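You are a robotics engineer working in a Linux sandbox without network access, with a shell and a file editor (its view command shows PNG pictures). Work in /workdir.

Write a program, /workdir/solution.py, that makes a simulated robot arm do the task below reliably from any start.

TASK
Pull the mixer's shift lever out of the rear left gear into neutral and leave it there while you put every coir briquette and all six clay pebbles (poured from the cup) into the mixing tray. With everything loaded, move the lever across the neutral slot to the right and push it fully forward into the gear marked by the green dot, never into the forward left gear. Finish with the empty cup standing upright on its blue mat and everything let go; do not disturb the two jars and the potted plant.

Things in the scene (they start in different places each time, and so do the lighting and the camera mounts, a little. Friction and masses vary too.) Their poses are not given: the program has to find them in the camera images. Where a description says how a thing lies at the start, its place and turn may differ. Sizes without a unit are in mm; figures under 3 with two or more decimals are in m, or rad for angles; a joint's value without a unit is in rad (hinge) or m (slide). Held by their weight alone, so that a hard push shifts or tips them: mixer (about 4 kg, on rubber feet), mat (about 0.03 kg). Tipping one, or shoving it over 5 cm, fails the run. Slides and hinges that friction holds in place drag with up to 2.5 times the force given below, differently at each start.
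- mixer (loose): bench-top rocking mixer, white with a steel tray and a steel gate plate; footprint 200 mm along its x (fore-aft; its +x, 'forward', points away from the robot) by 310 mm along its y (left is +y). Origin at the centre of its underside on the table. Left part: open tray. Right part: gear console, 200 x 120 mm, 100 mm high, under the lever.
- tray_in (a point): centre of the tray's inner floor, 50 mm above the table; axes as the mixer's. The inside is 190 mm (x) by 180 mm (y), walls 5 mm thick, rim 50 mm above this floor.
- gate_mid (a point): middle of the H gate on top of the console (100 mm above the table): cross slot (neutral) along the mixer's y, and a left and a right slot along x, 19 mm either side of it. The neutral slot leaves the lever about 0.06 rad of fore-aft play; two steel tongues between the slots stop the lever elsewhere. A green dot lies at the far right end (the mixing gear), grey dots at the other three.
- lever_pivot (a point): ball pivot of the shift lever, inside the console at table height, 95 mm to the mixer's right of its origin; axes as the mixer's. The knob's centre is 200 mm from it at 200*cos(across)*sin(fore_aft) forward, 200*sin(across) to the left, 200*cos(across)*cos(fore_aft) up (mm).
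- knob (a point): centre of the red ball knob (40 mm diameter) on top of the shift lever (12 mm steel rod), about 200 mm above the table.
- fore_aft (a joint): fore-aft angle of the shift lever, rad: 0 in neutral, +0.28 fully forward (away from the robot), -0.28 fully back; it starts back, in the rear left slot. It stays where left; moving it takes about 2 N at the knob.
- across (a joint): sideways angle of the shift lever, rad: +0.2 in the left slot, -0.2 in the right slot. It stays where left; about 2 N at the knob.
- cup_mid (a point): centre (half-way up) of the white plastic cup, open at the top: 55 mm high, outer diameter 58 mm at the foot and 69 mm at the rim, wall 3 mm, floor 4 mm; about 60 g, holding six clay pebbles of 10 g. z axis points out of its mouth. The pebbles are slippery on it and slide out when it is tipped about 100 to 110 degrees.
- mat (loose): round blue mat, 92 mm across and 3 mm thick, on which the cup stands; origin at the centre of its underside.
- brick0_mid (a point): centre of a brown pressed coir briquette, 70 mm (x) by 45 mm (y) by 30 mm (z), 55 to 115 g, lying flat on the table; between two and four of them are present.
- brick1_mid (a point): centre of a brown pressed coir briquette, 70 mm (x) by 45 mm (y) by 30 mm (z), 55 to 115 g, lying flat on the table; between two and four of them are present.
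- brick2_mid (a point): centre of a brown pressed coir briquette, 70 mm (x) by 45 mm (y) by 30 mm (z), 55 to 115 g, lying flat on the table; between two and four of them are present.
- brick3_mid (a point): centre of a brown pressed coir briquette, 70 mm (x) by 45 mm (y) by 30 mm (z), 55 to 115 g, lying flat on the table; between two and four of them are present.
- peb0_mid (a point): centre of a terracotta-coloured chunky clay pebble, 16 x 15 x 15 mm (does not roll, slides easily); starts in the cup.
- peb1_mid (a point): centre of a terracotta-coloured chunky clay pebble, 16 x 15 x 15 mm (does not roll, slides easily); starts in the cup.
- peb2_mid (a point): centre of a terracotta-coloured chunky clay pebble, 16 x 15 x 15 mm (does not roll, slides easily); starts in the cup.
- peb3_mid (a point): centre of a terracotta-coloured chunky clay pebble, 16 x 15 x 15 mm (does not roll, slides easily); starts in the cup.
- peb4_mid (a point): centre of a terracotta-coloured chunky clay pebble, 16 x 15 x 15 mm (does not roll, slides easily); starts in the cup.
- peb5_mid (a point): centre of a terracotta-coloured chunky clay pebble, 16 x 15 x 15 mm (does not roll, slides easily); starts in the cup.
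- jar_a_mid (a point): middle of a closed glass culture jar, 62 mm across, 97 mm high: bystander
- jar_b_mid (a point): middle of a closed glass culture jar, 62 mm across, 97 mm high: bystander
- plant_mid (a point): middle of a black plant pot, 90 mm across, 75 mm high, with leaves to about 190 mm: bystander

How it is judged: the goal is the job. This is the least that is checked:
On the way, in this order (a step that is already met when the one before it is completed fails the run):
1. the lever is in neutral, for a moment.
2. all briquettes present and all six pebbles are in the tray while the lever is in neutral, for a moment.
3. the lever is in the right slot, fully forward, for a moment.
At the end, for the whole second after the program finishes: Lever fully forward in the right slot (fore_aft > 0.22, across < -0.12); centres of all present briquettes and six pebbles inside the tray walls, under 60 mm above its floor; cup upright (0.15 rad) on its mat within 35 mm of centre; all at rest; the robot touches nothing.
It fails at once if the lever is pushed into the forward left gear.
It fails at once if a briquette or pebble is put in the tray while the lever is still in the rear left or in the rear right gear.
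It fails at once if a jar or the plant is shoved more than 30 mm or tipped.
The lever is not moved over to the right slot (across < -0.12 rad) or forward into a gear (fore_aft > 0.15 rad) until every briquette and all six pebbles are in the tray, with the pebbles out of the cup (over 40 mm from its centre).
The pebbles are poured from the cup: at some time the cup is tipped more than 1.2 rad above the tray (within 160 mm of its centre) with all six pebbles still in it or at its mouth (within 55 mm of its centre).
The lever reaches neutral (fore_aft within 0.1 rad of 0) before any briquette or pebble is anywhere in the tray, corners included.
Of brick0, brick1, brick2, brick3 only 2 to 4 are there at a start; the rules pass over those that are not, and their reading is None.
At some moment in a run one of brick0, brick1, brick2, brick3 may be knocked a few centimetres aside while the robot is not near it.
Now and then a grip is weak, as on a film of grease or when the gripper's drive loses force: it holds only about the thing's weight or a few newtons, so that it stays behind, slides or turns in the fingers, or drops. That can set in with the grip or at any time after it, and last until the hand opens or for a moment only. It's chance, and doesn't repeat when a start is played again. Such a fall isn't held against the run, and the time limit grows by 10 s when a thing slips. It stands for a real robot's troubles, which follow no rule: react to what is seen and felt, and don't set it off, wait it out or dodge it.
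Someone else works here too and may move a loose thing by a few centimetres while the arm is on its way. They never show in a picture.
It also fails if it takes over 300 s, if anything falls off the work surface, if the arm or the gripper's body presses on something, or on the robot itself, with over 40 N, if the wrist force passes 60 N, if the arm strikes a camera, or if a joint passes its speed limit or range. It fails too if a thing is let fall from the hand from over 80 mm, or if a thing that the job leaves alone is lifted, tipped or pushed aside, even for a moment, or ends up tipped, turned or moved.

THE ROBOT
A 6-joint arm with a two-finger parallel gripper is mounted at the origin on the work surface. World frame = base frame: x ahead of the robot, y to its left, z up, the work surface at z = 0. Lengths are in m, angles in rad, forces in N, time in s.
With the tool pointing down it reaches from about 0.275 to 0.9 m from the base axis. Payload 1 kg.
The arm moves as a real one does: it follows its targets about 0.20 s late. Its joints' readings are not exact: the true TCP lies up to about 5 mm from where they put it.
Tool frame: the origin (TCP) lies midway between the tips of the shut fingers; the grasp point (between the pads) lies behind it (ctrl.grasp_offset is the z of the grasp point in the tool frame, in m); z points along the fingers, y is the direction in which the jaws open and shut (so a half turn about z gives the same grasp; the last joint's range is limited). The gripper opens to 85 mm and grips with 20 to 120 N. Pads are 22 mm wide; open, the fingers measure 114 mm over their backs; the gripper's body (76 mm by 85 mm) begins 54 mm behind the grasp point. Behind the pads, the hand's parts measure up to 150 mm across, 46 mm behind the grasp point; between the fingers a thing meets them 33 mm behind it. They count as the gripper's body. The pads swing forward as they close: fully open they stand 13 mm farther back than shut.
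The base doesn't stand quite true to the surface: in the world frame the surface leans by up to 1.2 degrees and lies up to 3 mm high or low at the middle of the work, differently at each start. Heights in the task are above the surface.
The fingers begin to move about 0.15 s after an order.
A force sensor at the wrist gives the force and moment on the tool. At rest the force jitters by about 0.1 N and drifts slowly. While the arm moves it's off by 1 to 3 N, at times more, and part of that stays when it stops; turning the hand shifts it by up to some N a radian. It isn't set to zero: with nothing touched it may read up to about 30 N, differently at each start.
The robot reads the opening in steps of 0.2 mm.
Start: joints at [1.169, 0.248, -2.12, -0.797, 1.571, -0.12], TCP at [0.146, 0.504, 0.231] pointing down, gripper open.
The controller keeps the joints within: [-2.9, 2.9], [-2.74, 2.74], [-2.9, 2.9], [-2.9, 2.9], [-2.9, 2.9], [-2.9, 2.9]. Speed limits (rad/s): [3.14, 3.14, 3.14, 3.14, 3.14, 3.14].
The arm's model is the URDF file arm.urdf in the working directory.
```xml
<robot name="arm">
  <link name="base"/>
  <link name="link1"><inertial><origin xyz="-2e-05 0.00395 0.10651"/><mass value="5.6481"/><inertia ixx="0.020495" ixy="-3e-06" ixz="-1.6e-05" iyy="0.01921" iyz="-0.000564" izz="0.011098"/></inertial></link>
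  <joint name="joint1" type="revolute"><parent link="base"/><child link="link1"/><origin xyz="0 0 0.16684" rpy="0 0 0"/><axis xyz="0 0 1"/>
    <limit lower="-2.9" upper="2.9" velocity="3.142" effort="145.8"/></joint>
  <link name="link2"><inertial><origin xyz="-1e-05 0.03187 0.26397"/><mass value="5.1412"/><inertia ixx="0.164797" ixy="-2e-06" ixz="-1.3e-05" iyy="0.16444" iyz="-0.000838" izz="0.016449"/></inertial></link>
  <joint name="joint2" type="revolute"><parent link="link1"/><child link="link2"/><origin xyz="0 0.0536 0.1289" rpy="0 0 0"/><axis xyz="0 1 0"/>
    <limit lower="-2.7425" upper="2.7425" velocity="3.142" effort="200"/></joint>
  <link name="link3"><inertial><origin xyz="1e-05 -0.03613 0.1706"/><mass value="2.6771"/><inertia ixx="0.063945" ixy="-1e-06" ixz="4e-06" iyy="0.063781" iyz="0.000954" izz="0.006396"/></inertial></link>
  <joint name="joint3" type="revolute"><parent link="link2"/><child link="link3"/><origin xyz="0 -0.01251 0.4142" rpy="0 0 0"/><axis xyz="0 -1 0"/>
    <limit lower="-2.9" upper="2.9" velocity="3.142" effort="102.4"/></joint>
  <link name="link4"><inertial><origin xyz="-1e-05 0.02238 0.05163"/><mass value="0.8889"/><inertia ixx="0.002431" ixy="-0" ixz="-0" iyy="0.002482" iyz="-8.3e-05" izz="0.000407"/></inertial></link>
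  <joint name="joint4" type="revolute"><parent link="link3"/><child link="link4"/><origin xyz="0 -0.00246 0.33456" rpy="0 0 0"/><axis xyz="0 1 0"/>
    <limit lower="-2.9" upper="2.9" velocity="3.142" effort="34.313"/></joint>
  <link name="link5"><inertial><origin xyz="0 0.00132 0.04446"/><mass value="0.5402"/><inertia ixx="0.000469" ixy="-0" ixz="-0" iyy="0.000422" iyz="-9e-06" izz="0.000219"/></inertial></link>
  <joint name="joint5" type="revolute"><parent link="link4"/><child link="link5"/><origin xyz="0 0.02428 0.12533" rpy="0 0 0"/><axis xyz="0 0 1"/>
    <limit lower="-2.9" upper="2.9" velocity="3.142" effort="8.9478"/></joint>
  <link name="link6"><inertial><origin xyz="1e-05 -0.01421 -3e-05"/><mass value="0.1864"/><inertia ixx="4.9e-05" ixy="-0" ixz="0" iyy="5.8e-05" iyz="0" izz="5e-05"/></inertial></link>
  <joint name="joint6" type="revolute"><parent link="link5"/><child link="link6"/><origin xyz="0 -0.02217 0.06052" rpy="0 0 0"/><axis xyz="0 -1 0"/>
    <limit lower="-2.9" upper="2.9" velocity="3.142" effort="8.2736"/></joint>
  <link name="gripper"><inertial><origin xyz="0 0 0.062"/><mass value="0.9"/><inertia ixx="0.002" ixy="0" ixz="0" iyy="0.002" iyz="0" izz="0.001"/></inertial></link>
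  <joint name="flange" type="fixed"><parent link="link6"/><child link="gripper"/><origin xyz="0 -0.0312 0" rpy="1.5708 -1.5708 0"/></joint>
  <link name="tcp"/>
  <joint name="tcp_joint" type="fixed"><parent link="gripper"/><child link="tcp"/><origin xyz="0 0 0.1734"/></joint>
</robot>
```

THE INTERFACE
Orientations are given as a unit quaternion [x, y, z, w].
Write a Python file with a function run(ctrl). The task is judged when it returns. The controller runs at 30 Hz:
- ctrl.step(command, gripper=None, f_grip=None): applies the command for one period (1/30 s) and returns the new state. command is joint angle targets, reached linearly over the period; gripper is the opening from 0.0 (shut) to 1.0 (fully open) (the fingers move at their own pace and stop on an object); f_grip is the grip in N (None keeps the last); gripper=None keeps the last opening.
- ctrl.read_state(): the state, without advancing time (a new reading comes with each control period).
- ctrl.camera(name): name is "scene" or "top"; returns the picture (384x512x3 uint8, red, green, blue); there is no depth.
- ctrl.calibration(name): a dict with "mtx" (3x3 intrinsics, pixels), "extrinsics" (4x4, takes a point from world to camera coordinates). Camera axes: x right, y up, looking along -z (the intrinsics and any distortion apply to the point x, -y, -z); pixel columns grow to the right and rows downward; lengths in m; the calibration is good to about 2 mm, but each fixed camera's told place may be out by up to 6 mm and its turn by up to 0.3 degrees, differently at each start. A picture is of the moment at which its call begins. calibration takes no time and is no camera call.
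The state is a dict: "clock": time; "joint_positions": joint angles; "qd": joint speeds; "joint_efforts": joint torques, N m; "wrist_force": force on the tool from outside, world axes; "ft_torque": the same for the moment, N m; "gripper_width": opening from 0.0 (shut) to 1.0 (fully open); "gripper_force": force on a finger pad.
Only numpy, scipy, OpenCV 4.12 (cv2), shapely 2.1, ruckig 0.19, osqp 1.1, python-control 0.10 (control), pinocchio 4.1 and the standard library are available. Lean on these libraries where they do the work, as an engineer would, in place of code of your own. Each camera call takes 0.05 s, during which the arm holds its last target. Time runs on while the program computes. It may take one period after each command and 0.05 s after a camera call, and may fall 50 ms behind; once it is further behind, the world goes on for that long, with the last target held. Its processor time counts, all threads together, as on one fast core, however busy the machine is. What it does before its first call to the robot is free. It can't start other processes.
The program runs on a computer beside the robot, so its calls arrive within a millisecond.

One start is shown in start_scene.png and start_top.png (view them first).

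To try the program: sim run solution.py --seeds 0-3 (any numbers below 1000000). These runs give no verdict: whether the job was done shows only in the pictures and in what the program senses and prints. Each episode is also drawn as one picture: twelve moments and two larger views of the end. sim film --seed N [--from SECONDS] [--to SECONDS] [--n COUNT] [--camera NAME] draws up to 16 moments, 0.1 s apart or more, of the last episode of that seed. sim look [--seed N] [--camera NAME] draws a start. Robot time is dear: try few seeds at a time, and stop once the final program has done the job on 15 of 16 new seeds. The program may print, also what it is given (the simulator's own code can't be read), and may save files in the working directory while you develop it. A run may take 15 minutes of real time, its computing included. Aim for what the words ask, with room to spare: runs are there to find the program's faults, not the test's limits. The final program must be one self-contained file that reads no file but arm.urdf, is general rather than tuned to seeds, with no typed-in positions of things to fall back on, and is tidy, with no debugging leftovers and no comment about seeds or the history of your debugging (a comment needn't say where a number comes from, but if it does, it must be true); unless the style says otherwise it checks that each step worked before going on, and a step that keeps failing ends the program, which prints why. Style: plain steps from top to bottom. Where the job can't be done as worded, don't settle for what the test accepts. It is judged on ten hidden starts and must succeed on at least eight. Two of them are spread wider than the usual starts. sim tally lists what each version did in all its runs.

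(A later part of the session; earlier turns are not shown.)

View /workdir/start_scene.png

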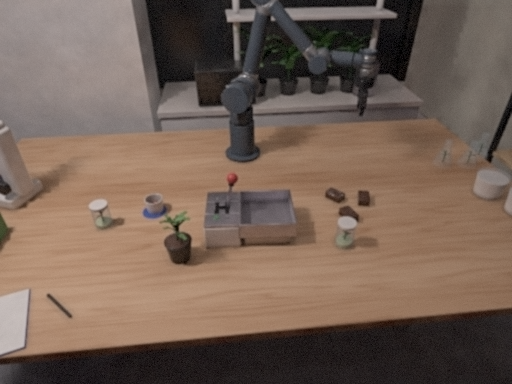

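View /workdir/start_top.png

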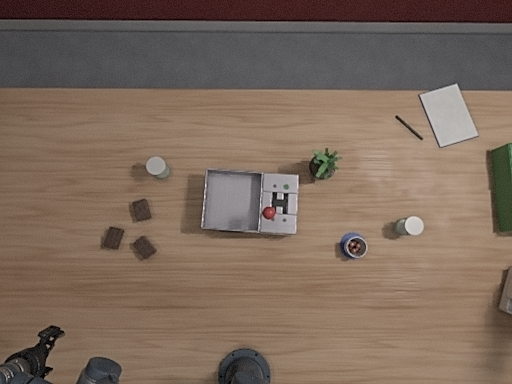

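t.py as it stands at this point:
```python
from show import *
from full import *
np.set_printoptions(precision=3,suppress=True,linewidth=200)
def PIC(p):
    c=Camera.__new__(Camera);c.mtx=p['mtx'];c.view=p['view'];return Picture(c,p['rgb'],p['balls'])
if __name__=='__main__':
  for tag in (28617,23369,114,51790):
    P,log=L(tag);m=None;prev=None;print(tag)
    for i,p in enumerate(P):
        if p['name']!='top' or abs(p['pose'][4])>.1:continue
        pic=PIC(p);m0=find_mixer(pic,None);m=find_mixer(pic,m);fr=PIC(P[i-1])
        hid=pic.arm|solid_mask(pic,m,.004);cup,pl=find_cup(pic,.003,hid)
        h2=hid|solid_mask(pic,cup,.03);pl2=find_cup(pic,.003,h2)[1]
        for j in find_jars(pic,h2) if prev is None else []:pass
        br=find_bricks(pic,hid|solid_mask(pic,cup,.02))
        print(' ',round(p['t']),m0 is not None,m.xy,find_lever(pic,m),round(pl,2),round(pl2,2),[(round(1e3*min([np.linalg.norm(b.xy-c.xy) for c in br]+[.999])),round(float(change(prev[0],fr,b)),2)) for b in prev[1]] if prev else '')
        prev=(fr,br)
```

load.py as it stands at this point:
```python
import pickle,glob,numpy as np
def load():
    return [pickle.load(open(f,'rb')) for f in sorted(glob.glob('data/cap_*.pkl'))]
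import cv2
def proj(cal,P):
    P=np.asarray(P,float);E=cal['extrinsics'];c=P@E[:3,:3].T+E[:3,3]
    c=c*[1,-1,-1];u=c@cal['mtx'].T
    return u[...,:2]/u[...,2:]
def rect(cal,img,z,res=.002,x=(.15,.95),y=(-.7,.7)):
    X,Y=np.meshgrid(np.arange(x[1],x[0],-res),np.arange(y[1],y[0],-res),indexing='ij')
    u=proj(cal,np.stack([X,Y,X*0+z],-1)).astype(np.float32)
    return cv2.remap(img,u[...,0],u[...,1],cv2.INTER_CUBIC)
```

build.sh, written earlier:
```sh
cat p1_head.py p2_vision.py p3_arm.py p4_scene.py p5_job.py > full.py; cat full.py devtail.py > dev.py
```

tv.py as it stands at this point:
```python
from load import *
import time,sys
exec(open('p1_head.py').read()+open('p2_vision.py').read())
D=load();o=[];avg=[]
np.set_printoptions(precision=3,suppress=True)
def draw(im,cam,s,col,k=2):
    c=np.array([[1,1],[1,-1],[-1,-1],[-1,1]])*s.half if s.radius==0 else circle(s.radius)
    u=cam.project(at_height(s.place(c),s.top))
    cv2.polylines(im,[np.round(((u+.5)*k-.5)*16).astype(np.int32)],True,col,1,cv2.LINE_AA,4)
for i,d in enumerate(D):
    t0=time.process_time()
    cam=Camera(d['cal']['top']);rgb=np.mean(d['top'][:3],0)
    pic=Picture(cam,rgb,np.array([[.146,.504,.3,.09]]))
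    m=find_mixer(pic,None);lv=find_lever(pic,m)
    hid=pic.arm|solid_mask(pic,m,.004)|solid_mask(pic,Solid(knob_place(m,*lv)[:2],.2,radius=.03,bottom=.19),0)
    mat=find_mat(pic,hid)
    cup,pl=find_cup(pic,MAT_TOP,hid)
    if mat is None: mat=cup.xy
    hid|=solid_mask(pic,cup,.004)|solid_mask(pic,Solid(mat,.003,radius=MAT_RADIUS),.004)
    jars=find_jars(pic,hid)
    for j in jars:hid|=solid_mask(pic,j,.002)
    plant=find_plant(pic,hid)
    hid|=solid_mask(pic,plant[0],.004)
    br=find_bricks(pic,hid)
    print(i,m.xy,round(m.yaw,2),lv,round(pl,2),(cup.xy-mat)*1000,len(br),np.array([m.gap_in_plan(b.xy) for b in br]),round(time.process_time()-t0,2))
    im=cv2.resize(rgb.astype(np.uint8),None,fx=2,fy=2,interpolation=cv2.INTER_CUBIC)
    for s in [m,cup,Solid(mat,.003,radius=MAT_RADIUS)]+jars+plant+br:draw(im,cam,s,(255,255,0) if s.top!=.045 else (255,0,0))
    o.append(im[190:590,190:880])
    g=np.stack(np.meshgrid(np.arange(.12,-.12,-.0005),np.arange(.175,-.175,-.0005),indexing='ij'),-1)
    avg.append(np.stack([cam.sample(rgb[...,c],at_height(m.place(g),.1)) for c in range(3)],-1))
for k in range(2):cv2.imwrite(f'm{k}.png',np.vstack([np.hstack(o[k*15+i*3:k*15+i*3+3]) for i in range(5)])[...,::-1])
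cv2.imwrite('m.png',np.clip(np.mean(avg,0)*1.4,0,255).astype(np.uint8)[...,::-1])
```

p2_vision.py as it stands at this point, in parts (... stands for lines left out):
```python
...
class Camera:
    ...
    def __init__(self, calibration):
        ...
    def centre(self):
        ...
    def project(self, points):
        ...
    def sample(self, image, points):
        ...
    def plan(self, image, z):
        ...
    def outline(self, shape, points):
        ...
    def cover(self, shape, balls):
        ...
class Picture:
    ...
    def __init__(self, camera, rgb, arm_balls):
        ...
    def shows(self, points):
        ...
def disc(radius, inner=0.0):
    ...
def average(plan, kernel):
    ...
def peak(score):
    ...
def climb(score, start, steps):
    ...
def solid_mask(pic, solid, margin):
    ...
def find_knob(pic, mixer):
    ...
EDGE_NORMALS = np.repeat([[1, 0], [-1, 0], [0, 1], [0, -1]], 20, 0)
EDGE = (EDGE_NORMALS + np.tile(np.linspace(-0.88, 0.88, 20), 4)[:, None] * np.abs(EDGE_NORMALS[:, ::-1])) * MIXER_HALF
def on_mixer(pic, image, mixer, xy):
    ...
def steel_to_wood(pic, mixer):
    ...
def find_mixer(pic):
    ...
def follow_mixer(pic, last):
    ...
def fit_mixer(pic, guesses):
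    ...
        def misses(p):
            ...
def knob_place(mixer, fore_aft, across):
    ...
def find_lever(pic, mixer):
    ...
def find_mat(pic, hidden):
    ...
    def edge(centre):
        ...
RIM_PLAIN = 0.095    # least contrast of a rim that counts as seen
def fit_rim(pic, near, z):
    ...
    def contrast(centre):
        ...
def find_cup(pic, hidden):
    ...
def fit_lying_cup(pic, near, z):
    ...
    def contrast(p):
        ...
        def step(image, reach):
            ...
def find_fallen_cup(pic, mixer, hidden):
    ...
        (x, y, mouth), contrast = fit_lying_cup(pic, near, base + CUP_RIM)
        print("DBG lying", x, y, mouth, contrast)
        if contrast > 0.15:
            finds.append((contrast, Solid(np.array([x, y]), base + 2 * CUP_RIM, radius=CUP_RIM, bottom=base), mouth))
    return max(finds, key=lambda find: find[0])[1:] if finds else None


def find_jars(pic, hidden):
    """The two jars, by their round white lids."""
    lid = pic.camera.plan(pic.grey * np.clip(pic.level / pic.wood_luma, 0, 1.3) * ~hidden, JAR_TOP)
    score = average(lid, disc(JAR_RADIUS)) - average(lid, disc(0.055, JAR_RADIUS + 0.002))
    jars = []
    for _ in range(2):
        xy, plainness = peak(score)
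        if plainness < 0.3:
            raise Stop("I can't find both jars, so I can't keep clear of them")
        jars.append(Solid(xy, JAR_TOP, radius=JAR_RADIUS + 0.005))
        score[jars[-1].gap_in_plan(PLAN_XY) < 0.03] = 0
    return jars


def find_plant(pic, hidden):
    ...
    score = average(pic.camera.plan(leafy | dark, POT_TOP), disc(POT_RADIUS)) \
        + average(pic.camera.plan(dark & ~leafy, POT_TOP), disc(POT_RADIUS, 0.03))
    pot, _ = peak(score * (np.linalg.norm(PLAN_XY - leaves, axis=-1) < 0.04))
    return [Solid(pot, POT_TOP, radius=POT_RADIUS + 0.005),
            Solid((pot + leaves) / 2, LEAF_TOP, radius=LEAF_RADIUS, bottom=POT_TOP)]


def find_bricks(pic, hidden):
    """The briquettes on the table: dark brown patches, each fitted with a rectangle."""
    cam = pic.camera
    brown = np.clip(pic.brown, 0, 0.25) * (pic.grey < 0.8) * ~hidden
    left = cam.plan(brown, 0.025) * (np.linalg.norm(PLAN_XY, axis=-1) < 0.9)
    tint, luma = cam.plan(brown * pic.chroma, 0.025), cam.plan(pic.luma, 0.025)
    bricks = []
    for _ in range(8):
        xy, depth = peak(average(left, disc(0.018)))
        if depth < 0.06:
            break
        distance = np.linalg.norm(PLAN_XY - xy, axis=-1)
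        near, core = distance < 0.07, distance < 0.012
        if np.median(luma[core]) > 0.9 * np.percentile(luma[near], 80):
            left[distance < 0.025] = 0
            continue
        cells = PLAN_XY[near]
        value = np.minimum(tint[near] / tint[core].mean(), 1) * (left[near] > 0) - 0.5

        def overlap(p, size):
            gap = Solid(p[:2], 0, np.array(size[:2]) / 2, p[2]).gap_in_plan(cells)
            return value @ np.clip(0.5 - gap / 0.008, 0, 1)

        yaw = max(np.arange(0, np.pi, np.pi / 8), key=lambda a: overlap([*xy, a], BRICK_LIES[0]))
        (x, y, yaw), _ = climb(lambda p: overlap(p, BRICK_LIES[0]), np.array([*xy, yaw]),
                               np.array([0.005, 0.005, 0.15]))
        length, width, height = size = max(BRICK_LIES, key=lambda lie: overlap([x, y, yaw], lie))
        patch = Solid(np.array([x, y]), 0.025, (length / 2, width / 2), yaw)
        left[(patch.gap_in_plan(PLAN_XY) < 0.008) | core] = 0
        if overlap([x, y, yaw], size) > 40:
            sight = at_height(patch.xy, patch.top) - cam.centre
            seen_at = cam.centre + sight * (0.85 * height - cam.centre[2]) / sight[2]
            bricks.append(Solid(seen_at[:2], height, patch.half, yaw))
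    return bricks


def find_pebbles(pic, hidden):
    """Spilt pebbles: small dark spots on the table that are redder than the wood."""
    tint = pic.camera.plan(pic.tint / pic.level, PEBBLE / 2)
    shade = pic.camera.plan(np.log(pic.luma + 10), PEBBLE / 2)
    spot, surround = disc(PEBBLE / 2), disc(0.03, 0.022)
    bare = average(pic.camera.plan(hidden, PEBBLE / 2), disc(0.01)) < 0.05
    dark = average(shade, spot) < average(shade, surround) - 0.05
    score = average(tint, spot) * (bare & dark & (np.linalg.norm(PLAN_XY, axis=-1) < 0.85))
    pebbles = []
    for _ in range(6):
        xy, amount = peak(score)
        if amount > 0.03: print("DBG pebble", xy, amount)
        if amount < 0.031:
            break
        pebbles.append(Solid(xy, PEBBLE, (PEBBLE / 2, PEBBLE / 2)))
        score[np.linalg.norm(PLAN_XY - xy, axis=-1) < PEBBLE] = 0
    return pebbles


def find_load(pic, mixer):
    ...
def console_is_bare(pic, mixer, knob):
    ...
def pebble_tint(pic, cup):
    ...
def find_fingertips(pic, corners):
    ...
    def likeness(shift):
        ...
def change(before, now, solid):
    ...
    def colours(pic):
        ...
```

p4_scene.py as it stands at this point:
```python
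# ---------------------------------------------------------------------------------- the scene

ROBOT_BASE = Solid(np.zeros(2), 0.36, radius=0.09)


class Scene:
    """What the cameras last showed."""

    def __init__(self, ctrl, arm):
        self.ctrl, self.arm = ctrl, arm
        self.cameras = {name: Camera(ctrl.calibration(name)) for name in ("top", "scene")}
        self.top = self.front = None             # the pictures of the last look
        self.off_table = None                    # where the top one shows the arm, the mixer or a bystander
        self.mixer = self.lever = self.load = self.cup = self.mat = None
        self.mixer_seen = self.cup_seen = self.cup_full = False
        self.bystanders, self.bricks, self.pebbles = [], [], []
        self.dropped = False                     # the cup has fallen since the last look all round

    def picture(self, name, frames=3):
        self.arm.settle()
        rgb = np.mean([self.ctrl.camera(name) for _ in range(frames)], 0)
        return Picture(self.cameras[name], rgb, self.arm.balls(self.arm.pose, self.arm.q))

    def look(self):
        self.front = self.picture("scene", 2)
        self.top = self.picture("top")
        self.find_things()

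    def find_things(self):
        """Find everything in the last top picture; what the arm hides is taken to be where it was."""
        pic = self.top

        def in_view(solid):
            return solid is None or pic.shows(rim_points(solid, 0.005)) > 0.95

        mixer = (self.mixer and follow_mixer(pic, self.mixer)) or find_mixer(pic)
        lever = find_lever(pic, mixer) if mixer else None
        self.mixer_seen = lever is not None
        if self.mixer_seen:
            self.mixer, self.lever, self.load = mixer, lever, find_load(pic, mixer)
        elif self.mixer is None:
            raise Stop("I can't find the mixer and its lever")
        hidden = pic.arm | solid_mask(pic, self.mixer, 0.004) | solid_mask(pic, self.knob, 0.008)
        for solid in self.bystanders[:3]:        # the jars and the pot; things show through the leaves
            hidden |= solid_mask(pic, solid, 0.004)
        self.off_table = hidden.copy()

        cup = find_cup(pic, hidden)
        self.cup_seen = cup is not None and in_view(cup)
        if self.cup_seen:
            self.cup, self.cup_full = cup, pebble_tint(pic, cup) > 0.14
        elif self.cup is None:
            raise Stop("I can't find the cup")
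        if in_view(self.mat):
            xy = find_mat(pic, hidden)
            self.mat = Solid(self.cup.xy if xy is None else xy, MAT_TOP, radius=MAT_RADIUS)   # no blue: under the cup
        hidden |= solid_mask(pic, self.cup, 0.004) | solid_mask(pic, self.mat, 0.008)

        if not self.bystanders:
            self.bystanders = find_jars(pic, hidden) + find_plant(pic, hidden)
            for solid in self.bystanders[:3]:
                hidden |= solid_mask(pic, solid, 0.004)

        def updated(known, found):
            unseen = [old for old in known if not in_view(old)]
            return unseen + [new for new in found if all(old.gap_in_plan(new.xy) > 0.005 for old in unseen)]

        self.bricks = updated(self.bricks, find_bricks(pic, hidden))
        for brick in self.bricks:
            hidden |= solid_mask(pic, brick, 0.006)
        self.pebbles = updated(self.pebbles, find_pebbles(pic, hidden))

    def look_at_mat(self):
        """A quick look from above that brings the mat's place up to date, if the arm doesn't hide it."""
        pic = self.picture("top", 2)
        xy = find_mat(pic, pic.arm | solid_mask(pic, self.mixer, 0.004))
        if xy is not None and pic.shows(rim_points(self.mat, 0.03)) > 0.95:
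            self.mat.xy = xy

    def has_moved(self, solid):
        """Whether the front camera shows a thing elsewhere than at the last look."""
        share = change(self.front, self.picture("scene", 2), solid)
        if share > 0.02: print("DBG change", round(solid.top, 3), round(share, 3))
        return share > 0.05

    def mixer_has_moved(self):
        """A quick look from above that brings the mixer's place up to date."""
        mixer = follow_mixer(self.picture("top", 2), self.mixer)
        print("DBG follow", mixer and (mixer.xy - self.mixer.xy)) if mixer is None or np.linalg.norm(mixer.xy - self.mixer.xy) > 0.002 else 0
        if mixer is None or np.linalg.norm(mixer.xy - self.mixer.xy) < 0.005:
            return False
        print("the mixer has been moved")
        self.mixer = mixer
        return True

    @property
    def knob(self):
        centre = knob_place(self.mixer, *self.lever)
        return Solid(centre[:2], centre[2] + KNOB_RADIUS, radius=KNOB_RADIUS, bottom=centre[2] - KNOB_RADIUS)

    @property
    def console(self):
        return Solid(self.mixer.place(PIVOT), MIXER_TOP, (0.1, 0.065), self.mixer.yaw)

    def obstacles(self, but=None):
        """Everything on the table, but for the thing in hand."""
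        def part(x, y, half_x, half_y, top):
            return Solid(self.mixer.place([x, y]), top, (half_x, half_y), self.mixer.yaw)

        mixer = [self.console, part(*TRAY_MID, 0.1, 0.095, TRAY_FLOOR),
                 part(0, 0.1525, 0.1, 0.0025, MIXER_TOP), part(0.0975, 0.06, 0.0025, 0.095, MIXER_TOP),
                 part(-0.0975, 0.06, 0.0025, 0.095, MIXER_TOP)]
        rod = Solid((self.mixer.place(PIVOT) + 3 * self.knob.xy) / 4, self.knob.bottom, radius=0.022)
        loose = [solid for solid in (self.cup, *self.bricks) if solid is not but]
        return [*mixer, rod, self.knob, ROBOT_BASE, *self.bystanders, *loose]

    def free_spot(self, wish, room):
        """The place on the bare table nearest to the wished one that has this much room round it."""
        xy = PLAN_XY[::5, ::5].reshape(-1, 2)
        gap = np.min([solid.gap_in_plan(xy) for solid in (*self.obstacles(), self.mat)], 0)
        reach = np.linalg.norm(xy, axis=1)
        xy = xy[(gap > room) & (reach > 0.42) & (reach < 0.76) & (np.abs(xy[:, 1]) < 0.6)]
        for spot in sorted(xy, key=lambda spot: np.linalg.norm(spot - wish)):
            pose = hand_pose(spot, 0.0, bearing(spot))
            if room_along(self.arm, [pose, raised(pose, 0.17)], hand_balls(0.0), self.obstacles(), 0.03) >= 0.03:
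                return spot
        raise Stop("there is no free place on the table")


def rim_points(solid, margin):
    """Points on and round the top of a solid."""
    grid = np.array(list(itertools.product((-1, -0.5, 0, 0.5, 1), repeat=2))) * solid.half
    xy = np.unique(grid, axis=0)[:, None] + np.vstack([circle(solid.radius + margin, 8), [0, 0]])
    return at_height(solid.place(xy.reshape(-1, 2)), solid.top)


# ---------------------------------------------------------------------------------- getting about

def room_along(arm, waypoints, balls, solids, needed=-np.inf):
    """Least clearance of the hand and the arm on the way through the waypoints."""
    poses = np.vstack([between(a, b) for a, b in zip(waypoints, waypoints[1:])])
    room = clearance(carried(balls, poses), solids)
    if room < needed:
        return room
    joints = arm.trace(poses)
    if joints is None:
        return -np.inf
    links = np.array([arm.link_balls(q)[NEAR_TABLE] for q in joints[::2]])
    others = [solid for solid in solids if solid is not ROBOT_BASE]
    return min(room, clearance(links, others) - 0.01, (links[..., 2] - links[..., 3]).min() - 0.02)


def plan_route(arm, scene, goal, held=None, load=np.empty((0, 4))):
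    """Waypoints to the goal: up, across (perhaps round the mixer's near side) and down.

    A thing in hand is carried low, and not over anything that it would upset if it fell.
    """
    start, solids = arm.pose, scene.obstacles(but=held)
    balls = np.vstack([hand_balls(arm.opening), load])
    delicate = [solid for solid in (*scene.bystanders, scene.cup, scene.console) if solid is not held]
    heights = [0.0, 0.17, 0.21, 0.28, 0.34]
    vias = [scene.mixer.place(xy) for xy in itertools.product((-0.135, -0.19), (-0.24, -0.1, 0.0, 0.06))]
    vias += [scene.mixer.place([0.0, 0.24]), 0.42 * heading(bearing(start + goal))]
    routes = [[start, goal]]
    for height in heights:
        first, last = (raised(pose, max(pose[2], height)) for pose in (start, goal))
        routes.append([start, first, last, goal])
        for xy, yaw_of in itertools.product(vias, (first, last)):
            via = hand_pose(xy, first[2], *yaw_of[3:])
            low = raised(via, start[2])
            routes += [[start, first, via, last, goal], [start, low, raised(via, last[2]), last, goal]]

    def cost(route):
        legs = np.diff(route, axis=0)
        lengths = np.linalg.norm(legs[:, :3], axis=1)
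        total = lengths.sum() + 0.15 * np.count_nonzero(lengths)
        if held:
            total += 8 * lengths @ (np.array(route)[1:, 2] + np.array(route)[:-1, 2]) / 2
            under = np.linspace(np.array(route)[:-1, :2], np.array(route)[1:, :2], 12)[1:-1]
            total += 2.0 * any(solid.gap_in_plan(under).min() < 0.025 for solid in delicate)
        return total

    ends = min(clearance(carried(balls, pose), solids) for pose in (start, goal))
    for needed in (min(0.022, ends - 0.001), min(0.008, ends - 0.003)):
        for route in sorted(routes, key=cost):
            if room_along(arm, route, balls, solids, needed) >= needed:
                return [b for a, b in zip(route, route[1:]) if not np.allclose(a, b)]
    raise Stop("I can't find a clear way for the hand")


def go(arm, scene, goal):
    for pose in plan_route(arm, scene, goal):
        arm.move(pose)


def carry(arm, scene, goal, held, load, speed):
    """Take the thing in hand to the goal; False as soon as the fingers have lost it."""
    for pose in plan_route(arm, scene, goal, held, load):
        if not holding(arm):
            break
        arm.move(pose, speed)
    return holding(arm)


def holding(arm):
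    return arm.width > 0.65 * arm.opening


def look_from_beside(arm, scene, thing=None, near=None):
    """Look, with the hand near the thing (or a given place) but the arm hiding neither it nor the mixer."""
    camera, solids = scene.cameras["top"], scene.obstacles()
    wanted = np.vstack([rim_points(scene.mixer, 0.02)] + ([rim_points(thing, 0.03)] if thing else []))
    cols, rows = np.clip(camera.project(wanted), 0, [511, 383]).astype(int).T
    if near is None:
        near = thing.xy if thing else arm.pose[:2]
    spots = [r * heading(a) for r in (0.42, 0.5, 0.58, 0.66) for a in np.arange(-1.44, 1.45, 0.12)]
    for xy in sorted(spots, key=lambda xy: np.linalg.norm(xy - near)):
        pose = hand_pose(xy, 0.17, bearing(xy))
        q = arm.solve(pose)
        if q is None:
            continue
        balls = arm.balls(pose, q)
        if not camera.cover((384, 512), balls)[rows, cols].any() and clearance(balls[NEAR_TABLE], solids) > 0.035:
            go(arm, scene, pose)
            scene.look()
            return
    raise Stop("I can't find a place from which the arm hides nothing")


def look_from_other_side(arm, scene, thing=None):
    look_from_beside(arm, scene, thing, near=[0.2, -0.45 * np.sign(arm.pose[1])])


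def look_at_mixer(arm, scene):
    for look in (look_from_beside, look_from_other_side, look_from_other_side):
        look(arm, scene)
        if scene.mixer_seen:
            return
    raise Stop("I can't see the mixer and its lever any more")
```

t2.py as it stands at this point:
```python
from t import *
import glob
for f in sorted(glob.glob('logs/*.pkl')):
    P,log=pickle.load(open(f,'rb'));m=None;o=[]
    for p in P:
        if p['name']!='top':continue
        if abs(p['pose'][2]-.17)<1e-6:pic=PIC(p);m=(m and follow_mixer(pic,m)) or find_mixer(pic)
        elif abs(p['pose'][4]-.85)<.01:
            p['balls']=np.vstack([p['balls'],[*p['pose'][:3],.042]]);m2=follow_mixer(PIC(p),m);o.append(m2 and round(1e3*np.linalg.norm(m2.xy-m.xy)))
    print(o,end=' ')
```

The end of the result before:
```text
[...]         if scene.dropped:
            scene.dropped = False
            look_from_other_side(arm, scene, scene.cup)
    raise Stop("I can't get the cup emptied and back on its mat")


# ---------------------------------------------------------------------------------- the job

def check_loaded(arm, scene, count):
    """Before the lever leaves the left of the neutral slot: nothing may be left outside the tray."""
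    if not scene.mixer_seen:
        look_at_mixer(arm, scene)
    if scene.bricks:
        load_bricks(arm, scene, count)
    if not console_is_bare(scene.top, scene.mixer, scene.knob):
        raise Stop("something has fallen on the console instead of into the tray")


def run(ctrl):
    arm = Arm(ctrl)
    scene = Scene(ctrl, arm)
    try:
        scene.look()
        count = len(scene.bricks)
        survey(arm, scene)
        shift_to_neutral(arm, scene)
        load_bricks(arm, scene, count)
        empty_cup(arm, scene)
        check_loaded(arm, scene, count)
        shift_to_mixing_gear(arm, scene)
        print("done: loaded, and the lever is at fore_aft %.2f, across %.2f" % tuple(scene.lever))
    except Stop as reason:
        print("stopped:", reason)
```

```bash
cd /workdir; cat > g.py <<'E'
from t import *
P,log=L(19269)
T=[p for p in P if p['name']=='top'];F=[p for p in P if p['name']=='scene']
a=T[0]['rgb'].astype(np.uint8);b=F[0]['rgb'].astype(np.uint8)
pic=PIC(T[0])
g=cv2.cvtColor((pic.grey*255).astype(np.uint8),cv2.COLOR_GRAY2RGB)
fr=PIC(F[0]);h=cv2.cvtColor((np.clip(fr.brown,0,.25)*1000).astype(np.uint8),cv2.COLOR_GRAY2RGB)
im=np.vstack([np.hstack([a,b]),np.hstack([g,h])])
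cv2.imwrite('m.png',cv2.resize(im,None,fx=1.8,fy=1.8,interpolation=cv2.INTER_CUBIC)[...,::-1])
print(len(T),len(F))
E
python g.py; ls logs | wc -l
```

View /workdir/m.png

```text
25 15
13
```

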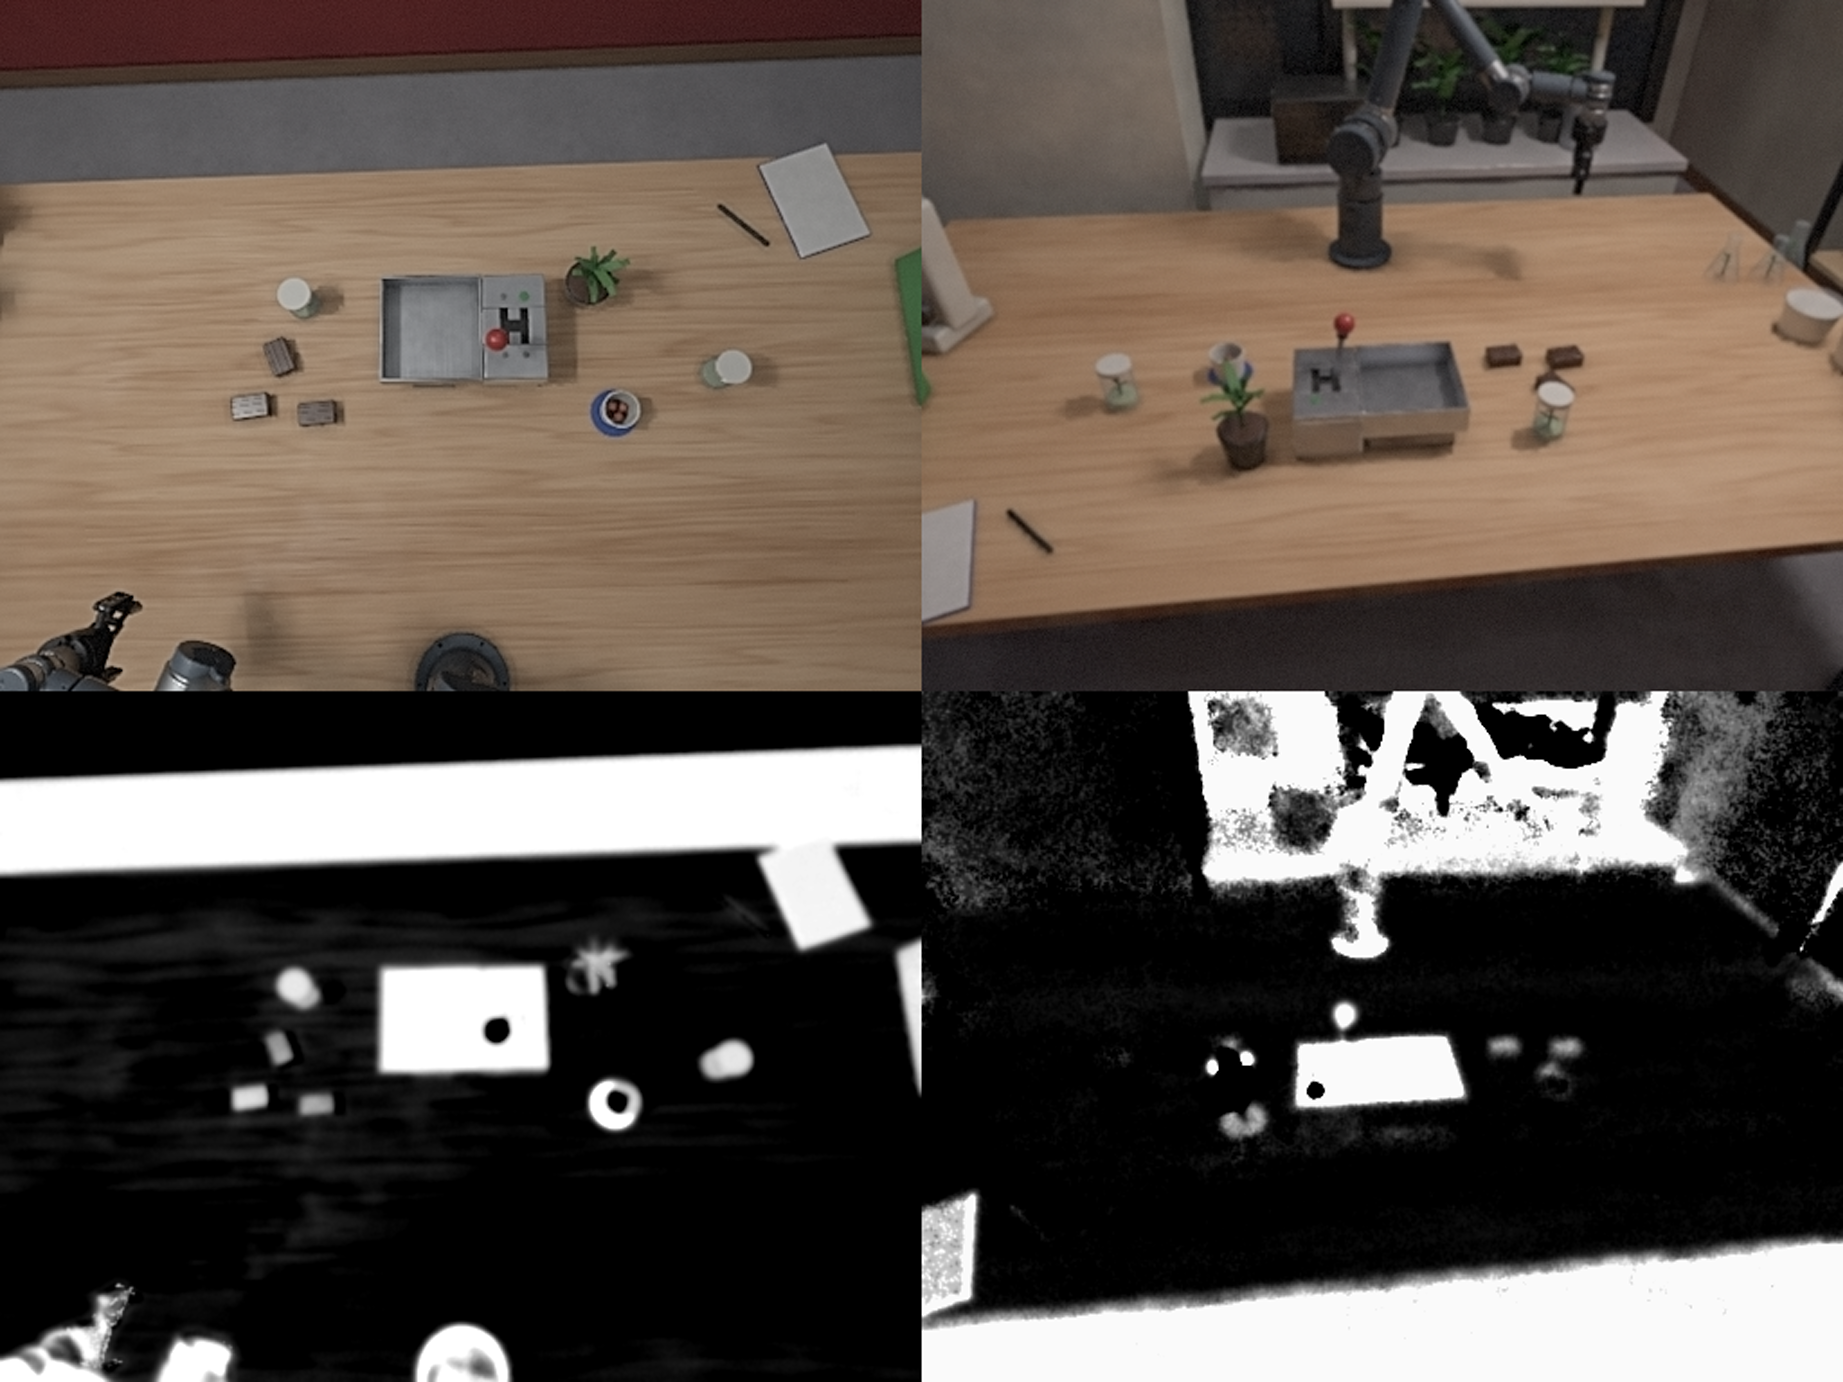

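```bash
cd /workdir; cp p2_vision.py p2_old.txt; cp p4_scene.py p4_old.txt; python - <<'E'
s=open('p2_vision.py').read()
a=s.index('def find_bricks(pic, hidden):');b=s.index('def find_pebbles')
new='''BRICK_PLANE = 0.025    # height at which the plan view is laid when looking for briquettes


def fit_brick(camera, patch, near):
    """Fit a briquette to a patch (1 on it, 0 off it) of the plan view.

    Returns the briquette, or None if the patch is too small, and the cells that the fit accounts for.
    """
    distance = np.linalg.norm(PLAN_XY - near, axis=-1)
    cells, value = PLAN_XY[distance < 0.07], np.minimum(patch[distance < 0.07], 1) - 0.5

    def overlap(p, size):
        gap = Solid(p[:2], 0, np.array(size[:2]) / 2, p[2]).gap_in_plan(cells)
        return value @ np.clip(0.5 - gap / 0.008, 0, 1)

    yaw = max(np.arange(0, np.pi, np.pi / 8), key=lambda a: overlap([*near, a], BRICK_LIES[0]))
    (x, y, yaw), _ = climb(lambda p: overlap(p, BRICK_LIES[0]), np.array([*near, yaw]), np.array([0.005, 0.005, 0.15]))
    length, width, height = size = max(BRICK_LIES, key=lambda lie: overlap([x, y, yaw], lie))
    half = (length / 2, width / 2)
    covered = (Solid(np.array([x, y]), 0, half, yaw).gap_in_plan(PLAN_XY) < 0.008) | (distance < 0.012)
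    sight = np.array([x, y, BRICK_PLANE]) - camera.centre
    seen_at = camera.centre + sight * (0.85 * height - camera.centre[2]) / sight[2]
    return Solid(seen_at[:2], height, half, yaw) if overlap([x, y, yaw], size) > 40 else None, covered


def find_glaring_bricks(pic, hidden):
    """Briquettes that mirror the light: grey patches with wood all round."""
    white = pic.camera.plan(pic.white * ~hidden, BRICK_PLANE)
    surround = average(white, disc(0.062, 0.05))
    left = white * (np.linalg.norm(PLAN_XY, axis=-1) < 0.88) * (surround < 0.2)
    bricks = []
    for _ in range(4):
        xy, whiteness = peak(average(left, disc(0.018)))
        if whiteness > 0.3: print("DBG glare", xy, whiteness)
        if whiteness < 0.55:
            break
        brick, covered = fit_brick(pic.camera, white / whiteness, xy)
        left[covered] = 0
        if brick:
            bricks.append(brick)
    return bricks


def find_brown_bricks(pic, hidden):
    """Briquettes as they mostly look: dark brown patches."""
    cam = pic.camera
    brown = np.clip(pic.brown, 0, 0.25) * (pic.grey < 0.8) * ~hidden
    left = cam.plan(brown, BRICK_PLANE) * (np.linalg.norm(PLAN_XY, axis=-1) < 0.9)
    tint, luma = cam.plan(brown * pic.chroma, BRICK_PLANE), cam.plan(pic.luma, BRICK_PLANE)
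    bricks = []
    for _ in range(8):
        xy, depth = peak(average(left, disc(0.018)))
        if depth < 0.06:
            break
        distance = np.linalg.norm(PLAN_XY - xy, axis=-1)
        core = distance < 0.012
        if np.median(luma[core]) > 0.9 * np.percentile(luma[distance < 0.07], 80):
            left[distance < 0.025] = 0
            continue
        brick, covered = fit_brick(cam, tint / tint[core].mean() * (left > 0), xy)
        left[covered] = 0
        if brick:
            bricks.append(brick)
    return bricks


'''
s=s[:a]+new+s[b:]
s=s.replace('''def find_jars(pic, hidden):
    """The two jars, by their round white lids."""
    lid = pic.camera.plan(pic.grey * np.clip(pic.level / pic.wood_luma, 0, 1.3) * ~hidden, JAR_TOP)
    score = average(lid, disc(JAR_RADIUS)) - average(lid, disc(0.055, JAR_RADIUS + 0.002))
''','''def find_jars(pic, front, hidden):
    """The two jars, by their round white lids; the front picture tells a lid from a glaring briquette."""
    lid = pic.camera.plan(pic.grey * np.clip(pic.level / pic.wood_luma, 0, 1.3) * ~hidden, JAR_TOP)
    score = average(lid, disc(JAR_RADIUS)) - average(lid, disc(0.055, JAR_RADIUS + 0.002))
    score *= np.where(average(front.camera.plan(front.white, JAR_TOP), disc(JAR_RADIUS)) > 0.2, 1.0, 0.7)
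''')
open('p2_vision.py','w').write(s)
s=open('p4_scene.py').read()
s=s.replace("find_jars(pic, hidden)","find_jars(pic, self.front, hidden)")
s=s.replace('''        self.bricks = updated(self.bricks, find_bricks(pic, hidden))
''','''        cup_astray = not self.cup_seen and in_view(self.cup)         # lying, it looks like a glaring briquette
        glaring = [] if cup_astray else find_glaring_bricks(pic, hidden)
        for brick in glaring:
            hidden |= solid_mask(pic, brick, 0.006)
        self.bricks = updated(self.bricks, glaring + find_brown_bricks(pic, hidden))
''')
open('p4_scene.py','w').write(s)
E
cp full.py full_old.py; sh build.sh
cat > t4.py <<'E'
from t import *
from load import load
import full,full_old,glob,time
full_old.print=lambda *a:None
G=[]
full.print=lambda *a:G.append(a) if a[0]=='DBG glare' else None
def new(M):
    sc=M.Scene.__new__(M.Scene);sc.mixer=sc.cup=sc.mat=None;sc.bystanders=[];sc.bricks=[];sc.pebbles=[];return sc
B=np.array([[.146,.504,.3,.09]])
def cmp(tag,a,b):
    d=[min([(round(1e3*np.linalg.norm(x.xy-y.xy),1),round(wrap(x.yaw-y.yaw,np.pi),2),x.top==y.top) for y in b.bricks]+[(999,0,0)]) for x in a.bricks]
    j=max(min(np.linalg.norm(x.xy-y.xy) for y in b.bystanders) for x in a.bystanders)
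    if len(a.bricks)!=len(b.bricks) or any(k[0]>.3 for k in d) or j>0 or len(a.pebbles)!=len(b.pebbles) or any(g[2]>.45 for g in G):
        print(tag,len(a.bricks),len(b.bricks),[tuple(map(float,k)) for k in d if k[0]>.3],j,len(a.pebbles),len(b.pebbles),[(g[1].round(2).tolist(),round(float(g[2]),2)) for g in G])
    G.clear()
def jars(sc):
    pic=sc.top;hidden=pic.arm|solid_mask(pic,sc.mixer,.004)|solid_mask(pic,sc.knob,.008)|solid_mask(pic,sc.cup,.004)|solid_mask(pic,sc.mat,.008)
    lid = pic.camera.plan(pic.grey * np.clip(pic.level / pic.wood_luma, 0, 1.3) * ~hidden, JAR_TOP)
    score = average(lid, disc(JAR_RADIUS)) - average(lid, disc(0.055, JAR_RADIUS + 0.002))
    f=average(sc.front.camera.plan(sc.front.white, JAR_TOP), disc(JAR_RADIUS));o=[]
    for _ in range(3):
        c=np.unravel_index(score.argmax(),score.shape);o+=[score[c],f[c]];score[np.linalg.norm(PLAN_XY-PLAN_XY[c],axis=-1)<.066]=0
    return o
J=[]
for i,d in enumerate(load()):
    a,b=new(full),new(full_old)
    for sc in a,b:
        sc.top=Picture(Camera(d['cal']['top']),np.mean(d['top'][:3],0),B);sc.front=Picture(Camera(d['cal']['scene']),np.mean(d['scene'][:2],0),B);sc.find_things()
    cmp(i,a,b);J.append(jars(a))
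print(np.percentile(J,[0,2,5,50,95,98,100],axis=0))
for f in sorted(glob.glob('logs/*.pkl')):
    tag=f[5:-4];P,log=L(tag);a,b=new(full),new(full_old)
    for i,p in enumerate(P):
        if p['name']!='top' or i==0 or P[i-1]['name']!='scene' or abs(P[i-1]['t']-p['t'])>.8:continue
        for sc in a,b:
            sc.top=PIC(p);sc.front=PIC(P[i-1]);sc.find_things()
        if i==1 and tag=='19269':print(np.array(jars(a)))
        cmp((tag,round(p['t'])),a,b)
E
python t4.py
```

```text
1 4 4 [(7.3, -0.05, 1.0)] 0.0 0 0 [([0.38, 0.38], 0.57)]
2 3 3 [(4.0, 0.02, 1.0)] 0.0 0 0 [([0.46, 0.41], 0.6), ([0.58, 0.29], 0.4)]
5 2 2 [(3.3, -0.07, 0.0)] 0.0 0 0 [([0.47, 0.46], 0.55), ([0.58, 0.4], 0.32)]
12 4 4 [] 0.0 0 0 [([0.54, -0.31], 0.48)]
13 3 3 [(5.1, -0.04, 1.0)] 0.0 0 0 [([0.45, 0.38], 0.55), ([0.58, 0.37], 0.54)]
17 3 3 [] 0.0 0 0 [([0.45, 0.47], 0.53)]
20 4 4 [] 0.0 0 0 [([0.52, -0.34], 0.54)]
25 4 4 [(7.2, 0.02, 1.0)] 0.0 0 0 [([0.47, 0.47], 0.62), ([0.59, 0.38], 0.54)]
43 3 3 [(6.5, 0.0, 1.0)] 0.0 0 0 [([0.54, 0.43], 0.66)]
46 2 2 [(7.7, -0.14, 1.0)] 0.0 0 0 [([0.53, 0.49], 0.59)]
52 3 3 [] 0.0 0 0 [([0.44, 0.37], 0.54)]
53 2 2 [(5.4, -0.03, 1.0)] 0.0 0 0 [([0.49, 0.32], 0.6)]
68 3 3 [(7.0, 0.0, 1.0)] 0.0 0 0 [([0.5, 0.5], 0.57)]
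73 4 4 [] 0.0 0 0 [([0.43, -0.3], 0.52)]
74 4 4 [(5.9, -0.06, 1.0)] 0.0 0 0 [([0.52, 0.44], 0.59), ([0.4, 0.26], 0.49)]
[[ 0.692  0.445  0.565  0.366  0.325 -0.   ]
 [ 0.748  0.53   0.602  0.488  0.33  -0.   ]
 [ 0.759  0.558  0.66   0.497  0.341 -0.   ]
 [ 0.844  0.69   0.797  0.669  0.431  0.002]
 [ 0.919  0.779  0.882  0.765  0.509  0.08 ]
 [ 0.937  0.801  0.898  0.788  0.513  0.132]
 [ 0.951  0.828  0.92   0.817  0.525  0.151]]
('114', 34) 5 4 [(398.6, -0.18, 0.0)] 0.0 0 0 [([0.2, -0.02], 0.63), ([0.14, 0.02], 0.49)]
('114', 36) 6 4 [(248.5, -0.56, 0.0), (269.0, -0.49, 0.0)] 0.0 0 0 [([0.23, -0.18], 0.8), ([0.2, -0.14], 0.55)]
('114', 80) 2 1 [(286.8, -0.18, 0.0)] 0.0 0 0 [([0.14, -0.11], 0.79), ([0.18, -0.18], 0.34)]
('114', 139) 1 0 [(999.0, 0.0, 0.0)] 0.0 0 0 [([0.2, -0.02], 0.64), ([0.14, 0.02], 0.48)]
('114', 152) 1 0 [(999.0, 0.0, 0.0)] 0.0 0 0 [([0.2, -0.02], 0.63), ([0.14, 0.02], 0.48)]
('114', 153) 1 0 [(999.0, 0.0, 0.0)] 0.0 0 0 [([0.2, -0.02], 0.65), ([0.14, 0.02], 0.48)]
('114', 153) 1 0 [(999.0, 0.0, 0.0)] 0.0 0 0 [([0.2, -0.02], 0.66), ([0.14, 0.02], 0.48)]
('13526', 0) 4 4 [] 0.0 0 0 [([0.54, -0.31], 0.48)]
('13526', 78) 3 2 [(397.4, -1.03, 0.0)] 0.0 0 0 [([0.22, -0.2], 0.68), ([0.61, -0.3], 0.44)]
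('13526', 108) 0 0 [] 0.0 0 0 [([0.14, -0.24], 0.74)]
('13526', 150) 0 0 [] 0.0 0 0 [([0.14, -0.24], 0.76)]
('13526', 177) 1 0 [(999.0, 0.0, 0.0)] 0.0 0 0 [([0.18, -0.04], 0.6)]
('14266', 156) 1 0 [(999.0, 0.0, 0.0)] 0.0 0 0 [([0.27, -0.05], 0.56)]
('1732', 0) 2 2 [(3.6, -0.06, 0.0)] 0.0 0 0 [([0.47, 0.46], 0.56), ([0.58, 0.4], 0.32)]
('1732', 22) 2 2 [] 0.0 0 0 [([0.47, 0.45], 0.55)]
('1732', 35) 2 2 [(3.3, -0.05, 0.0)] 0.0 0 0 [([0.47, 0.45], 0.55), ([0.58, 0.4], 0.31)]
('1732', 37) 2 2 [(2.6, -0.1, 0.0)] 0.0 0 0 [([0.47, 0.45], 0.55), ([0.58, 0.4], 0.32)]
('1732', 51) 1 1 [(3.2, -0.05, 0.0)] 0.0 0 0 [([0.47, 0.45], 0.55)]
('1732', 64) 0 1 [] 0.0 0 0 []
('1732', 83) 0 1 [] 0.0 0 0 []
('1732', 130) 1 0 [(999.0, 0.0, 0.0)] 0.0 0 0 [([0.19, -0.01], 0.64)]
('1732', 143) 1 0 [(999.0, 0.0, 0.0)] 0.0 0 0 [([0.19, -0.01], 0.64)]
[0.82  0.684 0.79  0.623 0.603 0.033]
('19269', 0) 3 2 [(112.1, 1.28, 1.0), (5.2, -0.08, 1.0), (1.8, -0.04, 0.0)] 0.0 0 0 [([0.51, 0.4], 0.83), ([0.49, 0.27], 0.61), ([0.6, 0.33], 0.58)]
('19269', 23) 3 2 [(111.8, 1.22, 1.0), (3.1, -0.06, 0.0), (1.8, -0.09, 0.0)] 0.0 0 0 [([0.51, 0.4], 0.82), ([0.49, 0.27], 0.6), ([0.6, 0.34], 0.58)]
('19269', 36) 3 2 [(112.4, 1.22, 1.0), (2.2, 0.0, 0.0), (3.0, -0.1, 0.0)] 0.0 0 0 [([0.51, 0.4], 0.82), ([0.49, 0.27], 0.61), ([0.6, 0.34], 0.58)]
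('19269', 38) 3 2 [(111.8, 1.23, 1.0), (3.7, 0.01, 0.0), (1.7, -0.1, 0.0)] 0.0 0 0 [([0.52, 0.38], 0.78), ([0.49, 0.27], 0.6), ([0.6, 0.34], 0.58)]
('19269', 51) 2 1 [(112.3, 1.23, 1.0), (1.9, -0.09, 0.0)] 0.0 0 0 [([0.51, 0.4], 0.83), ([0.6, 0.34], 0.58)]
('19269', 66) 2 0 [(999.0, 0.0, 0.0), (999.0, 0.0, 0.0)] 0.0 0 0 [([0.51, 0.4], 0.82), ([0.25, -0.17], 0.65), ([0.21, -0.12], 0.33)]
('19269', 91) 2 0 [(999.0, 0.0, 0.0), (999.0, 0.0, 0.0)] 0.0 0 0 [([0.51, 0.4], 0.82), ([0.25, -0.17], 0.65), ([0.21, -0.12], 0.33)]
('19269', 105) 2 0 [(999.0, 0.0, 0.0), (999.0, 0.0, 0.0)] 0.0 0 0 [([0.51, 0.4], 0.82), ([0.21, 0.01], 0.5)]
('19269', 119) 2 0 [(999.0, 0.0, 0.0), (999.0, 0.0, 0.0)] 0.0 0 0 [([0.51, 0.4], 0.82), ([0.2, 0.01], 0.49)]
('22955', 77) 1 1 [] 0.0 0 0 [([0.18, -0.18], 0.5)]
('22955', 158) 0 0 [] 0.0 0 0 [([0.22, -0.04], 0.6)]
('23369', 0) 3 3 [(4.5, 0.01, 1.0)] 0.0 0 0 [([0.46, 0.41], 0.6), ([0.58, 0.29], 0.4)]
('23369', 22) 3 3 [(4.2, 0.04, 1.0)] 0.0 0 0 [([0.46, 0.4], 0.59), ([0.59, 0.28], 0.39)]
('23369', 34) 3 3 [(1.6, 0.02, 0.0)] 0.0 0 0 [([0.46, 0.4], 0.59), ([0.59, 0.28], 0.39)]
('23369', 36) 4 3 [(244.0, -1.34, 0.0), (4.8, 0.02, 1.0)] 0.0 0 0 [([0.21, -0.26], 0.87), ([0.46, 0.4], 0.59), ([0.18, -0.2], 0.48)]
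('23369', 51) 2 2 [(4.8, 0.02, 1.0)] 0.0 0 0 [([0.59, 0.28], 0.39)]
('23369', 63) 1 1 [(5.0, 0.02, 1.0)] 0.0 0 0 [([0.46, 0.4], 0.59)]
('23369', 78) 1 0 [(999.0, 0.0, 0.0)] 0.0 0 0 [([0.26, -0.13], 0.69), ([0.22, -0.08], 0.39)]
('23369', 90) 1 0 [(999.0, 0.0, 0.0)] 0.0 0 0 []
('23369', 97) 1 0 [(999.0, 0.0, 0.0)] 0.0 0 0 []
('23369', 108) 1 0 [(999.0, 0.0, 0.0)] 0.0 0 0 [([0.23, -0.19], 0.78), ([0.2, -0.14], 0.45)]
('23369', 122) 2 0 [(999.0, 0.0, 0.0), (999.0, 0.0, 0.0)] 0.0 0 0 [([0.19, -0.02], 0.61), ([0.14, 0.02], 0.34)]
('23369', 135) 3 0 [(999.0, 0.0, 0.0), (999.0, 0.0, 0.0), (999.0, 0.0, 0.0)] 0.0 0 0 [([0.27, -0.06], 0.59)]
('24495', 52) 3 2 [(322.2, 0.85, 1.0)] 0.0 0 0 [([0.14, -0.13], 0.96)]
('24495', 124) 1 0 [(999.0, 0.0, 0.0)] 0.0 0 0 [([0.25, -0.05], 0.69), ([0.19, 0.0], 0.36)]
('24495', 137) 1 0 [(999.0, 0.0, 0.0)] 0.0 0 0 [([0.25, -0.05], 0.67), ([0.2, 0.0], 0.36)]
('28617', 117) 0 0 [] 0.0 0 0 [([0.17, 0.05], 0.65)]
('28617', 130) 0 0 [] 0.0 0 0 [([0.17, 0.05], 0.63)]
('28617', 130) 0 0 [] 0.0 0 0 [([0.17, 0.05], 0.65)]
('28617', 130) 0 0 [] 0.0 0 0 [([0.17, 0.05], 0.64)]
('32134', 52) 4 3 [(260.9, 0.61, 0.0)] 0.0 0 0 [([0.19, -0.18], 0.71)]
('32134', 156) 0 0 [] 0.0 0 0 [([0.14, -0.07], 0.49)]
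('32134', 170) 0 0 [] 0.0 0 0 [([0.22, -0.11], 0.65)]
('37457', 45) 2 2 [] 0.0 0 0 [([0.23, 0.01], 0.46)]
('37457', 127) 0 0 [] 0.0 0 0 [([0.23, 0.01], 0.46)]
('37457', 139) 0 0 [] 0.0 0 0 [([0.23, 0.01], 0.46)]
('51790', 94) 2 1 [(302.9, -1.05, 0.0)] 0.0 0 0 [([0.22, -0.17], 0.7), ([0.18, -0.12], 0.41)]
('51790', 143) 1 0 [(999.0, 0.0, 0.0)] 0.0 0 0 [([0.21, -0.16], 0.69), ([0.18, -0.12], 0.4)]
('51790', 156) 2 0 [(999.0, 0.0, 0.0), (999.0, 0.0, 0.0)] 0.0 0 0 [([0.14, 0.02], 0.6)]
('51790', 170) 2 0 [(999.0, 0.0, 0.0), (999.0, 0.0, 0.0)] 0.0 0 0 [([0.14, 0.02], 0.6)]
('59692', 36) 4 3 [(339.8, 0.67, 0.0)] 0.0 0 0 [([0.22, -0.22], 0.67), ([0.23, -0.28], 0.35)]
('59692', 163) 0 0 [] 0.0 0 0 [([0.21, 0.07], 0.48)]
```

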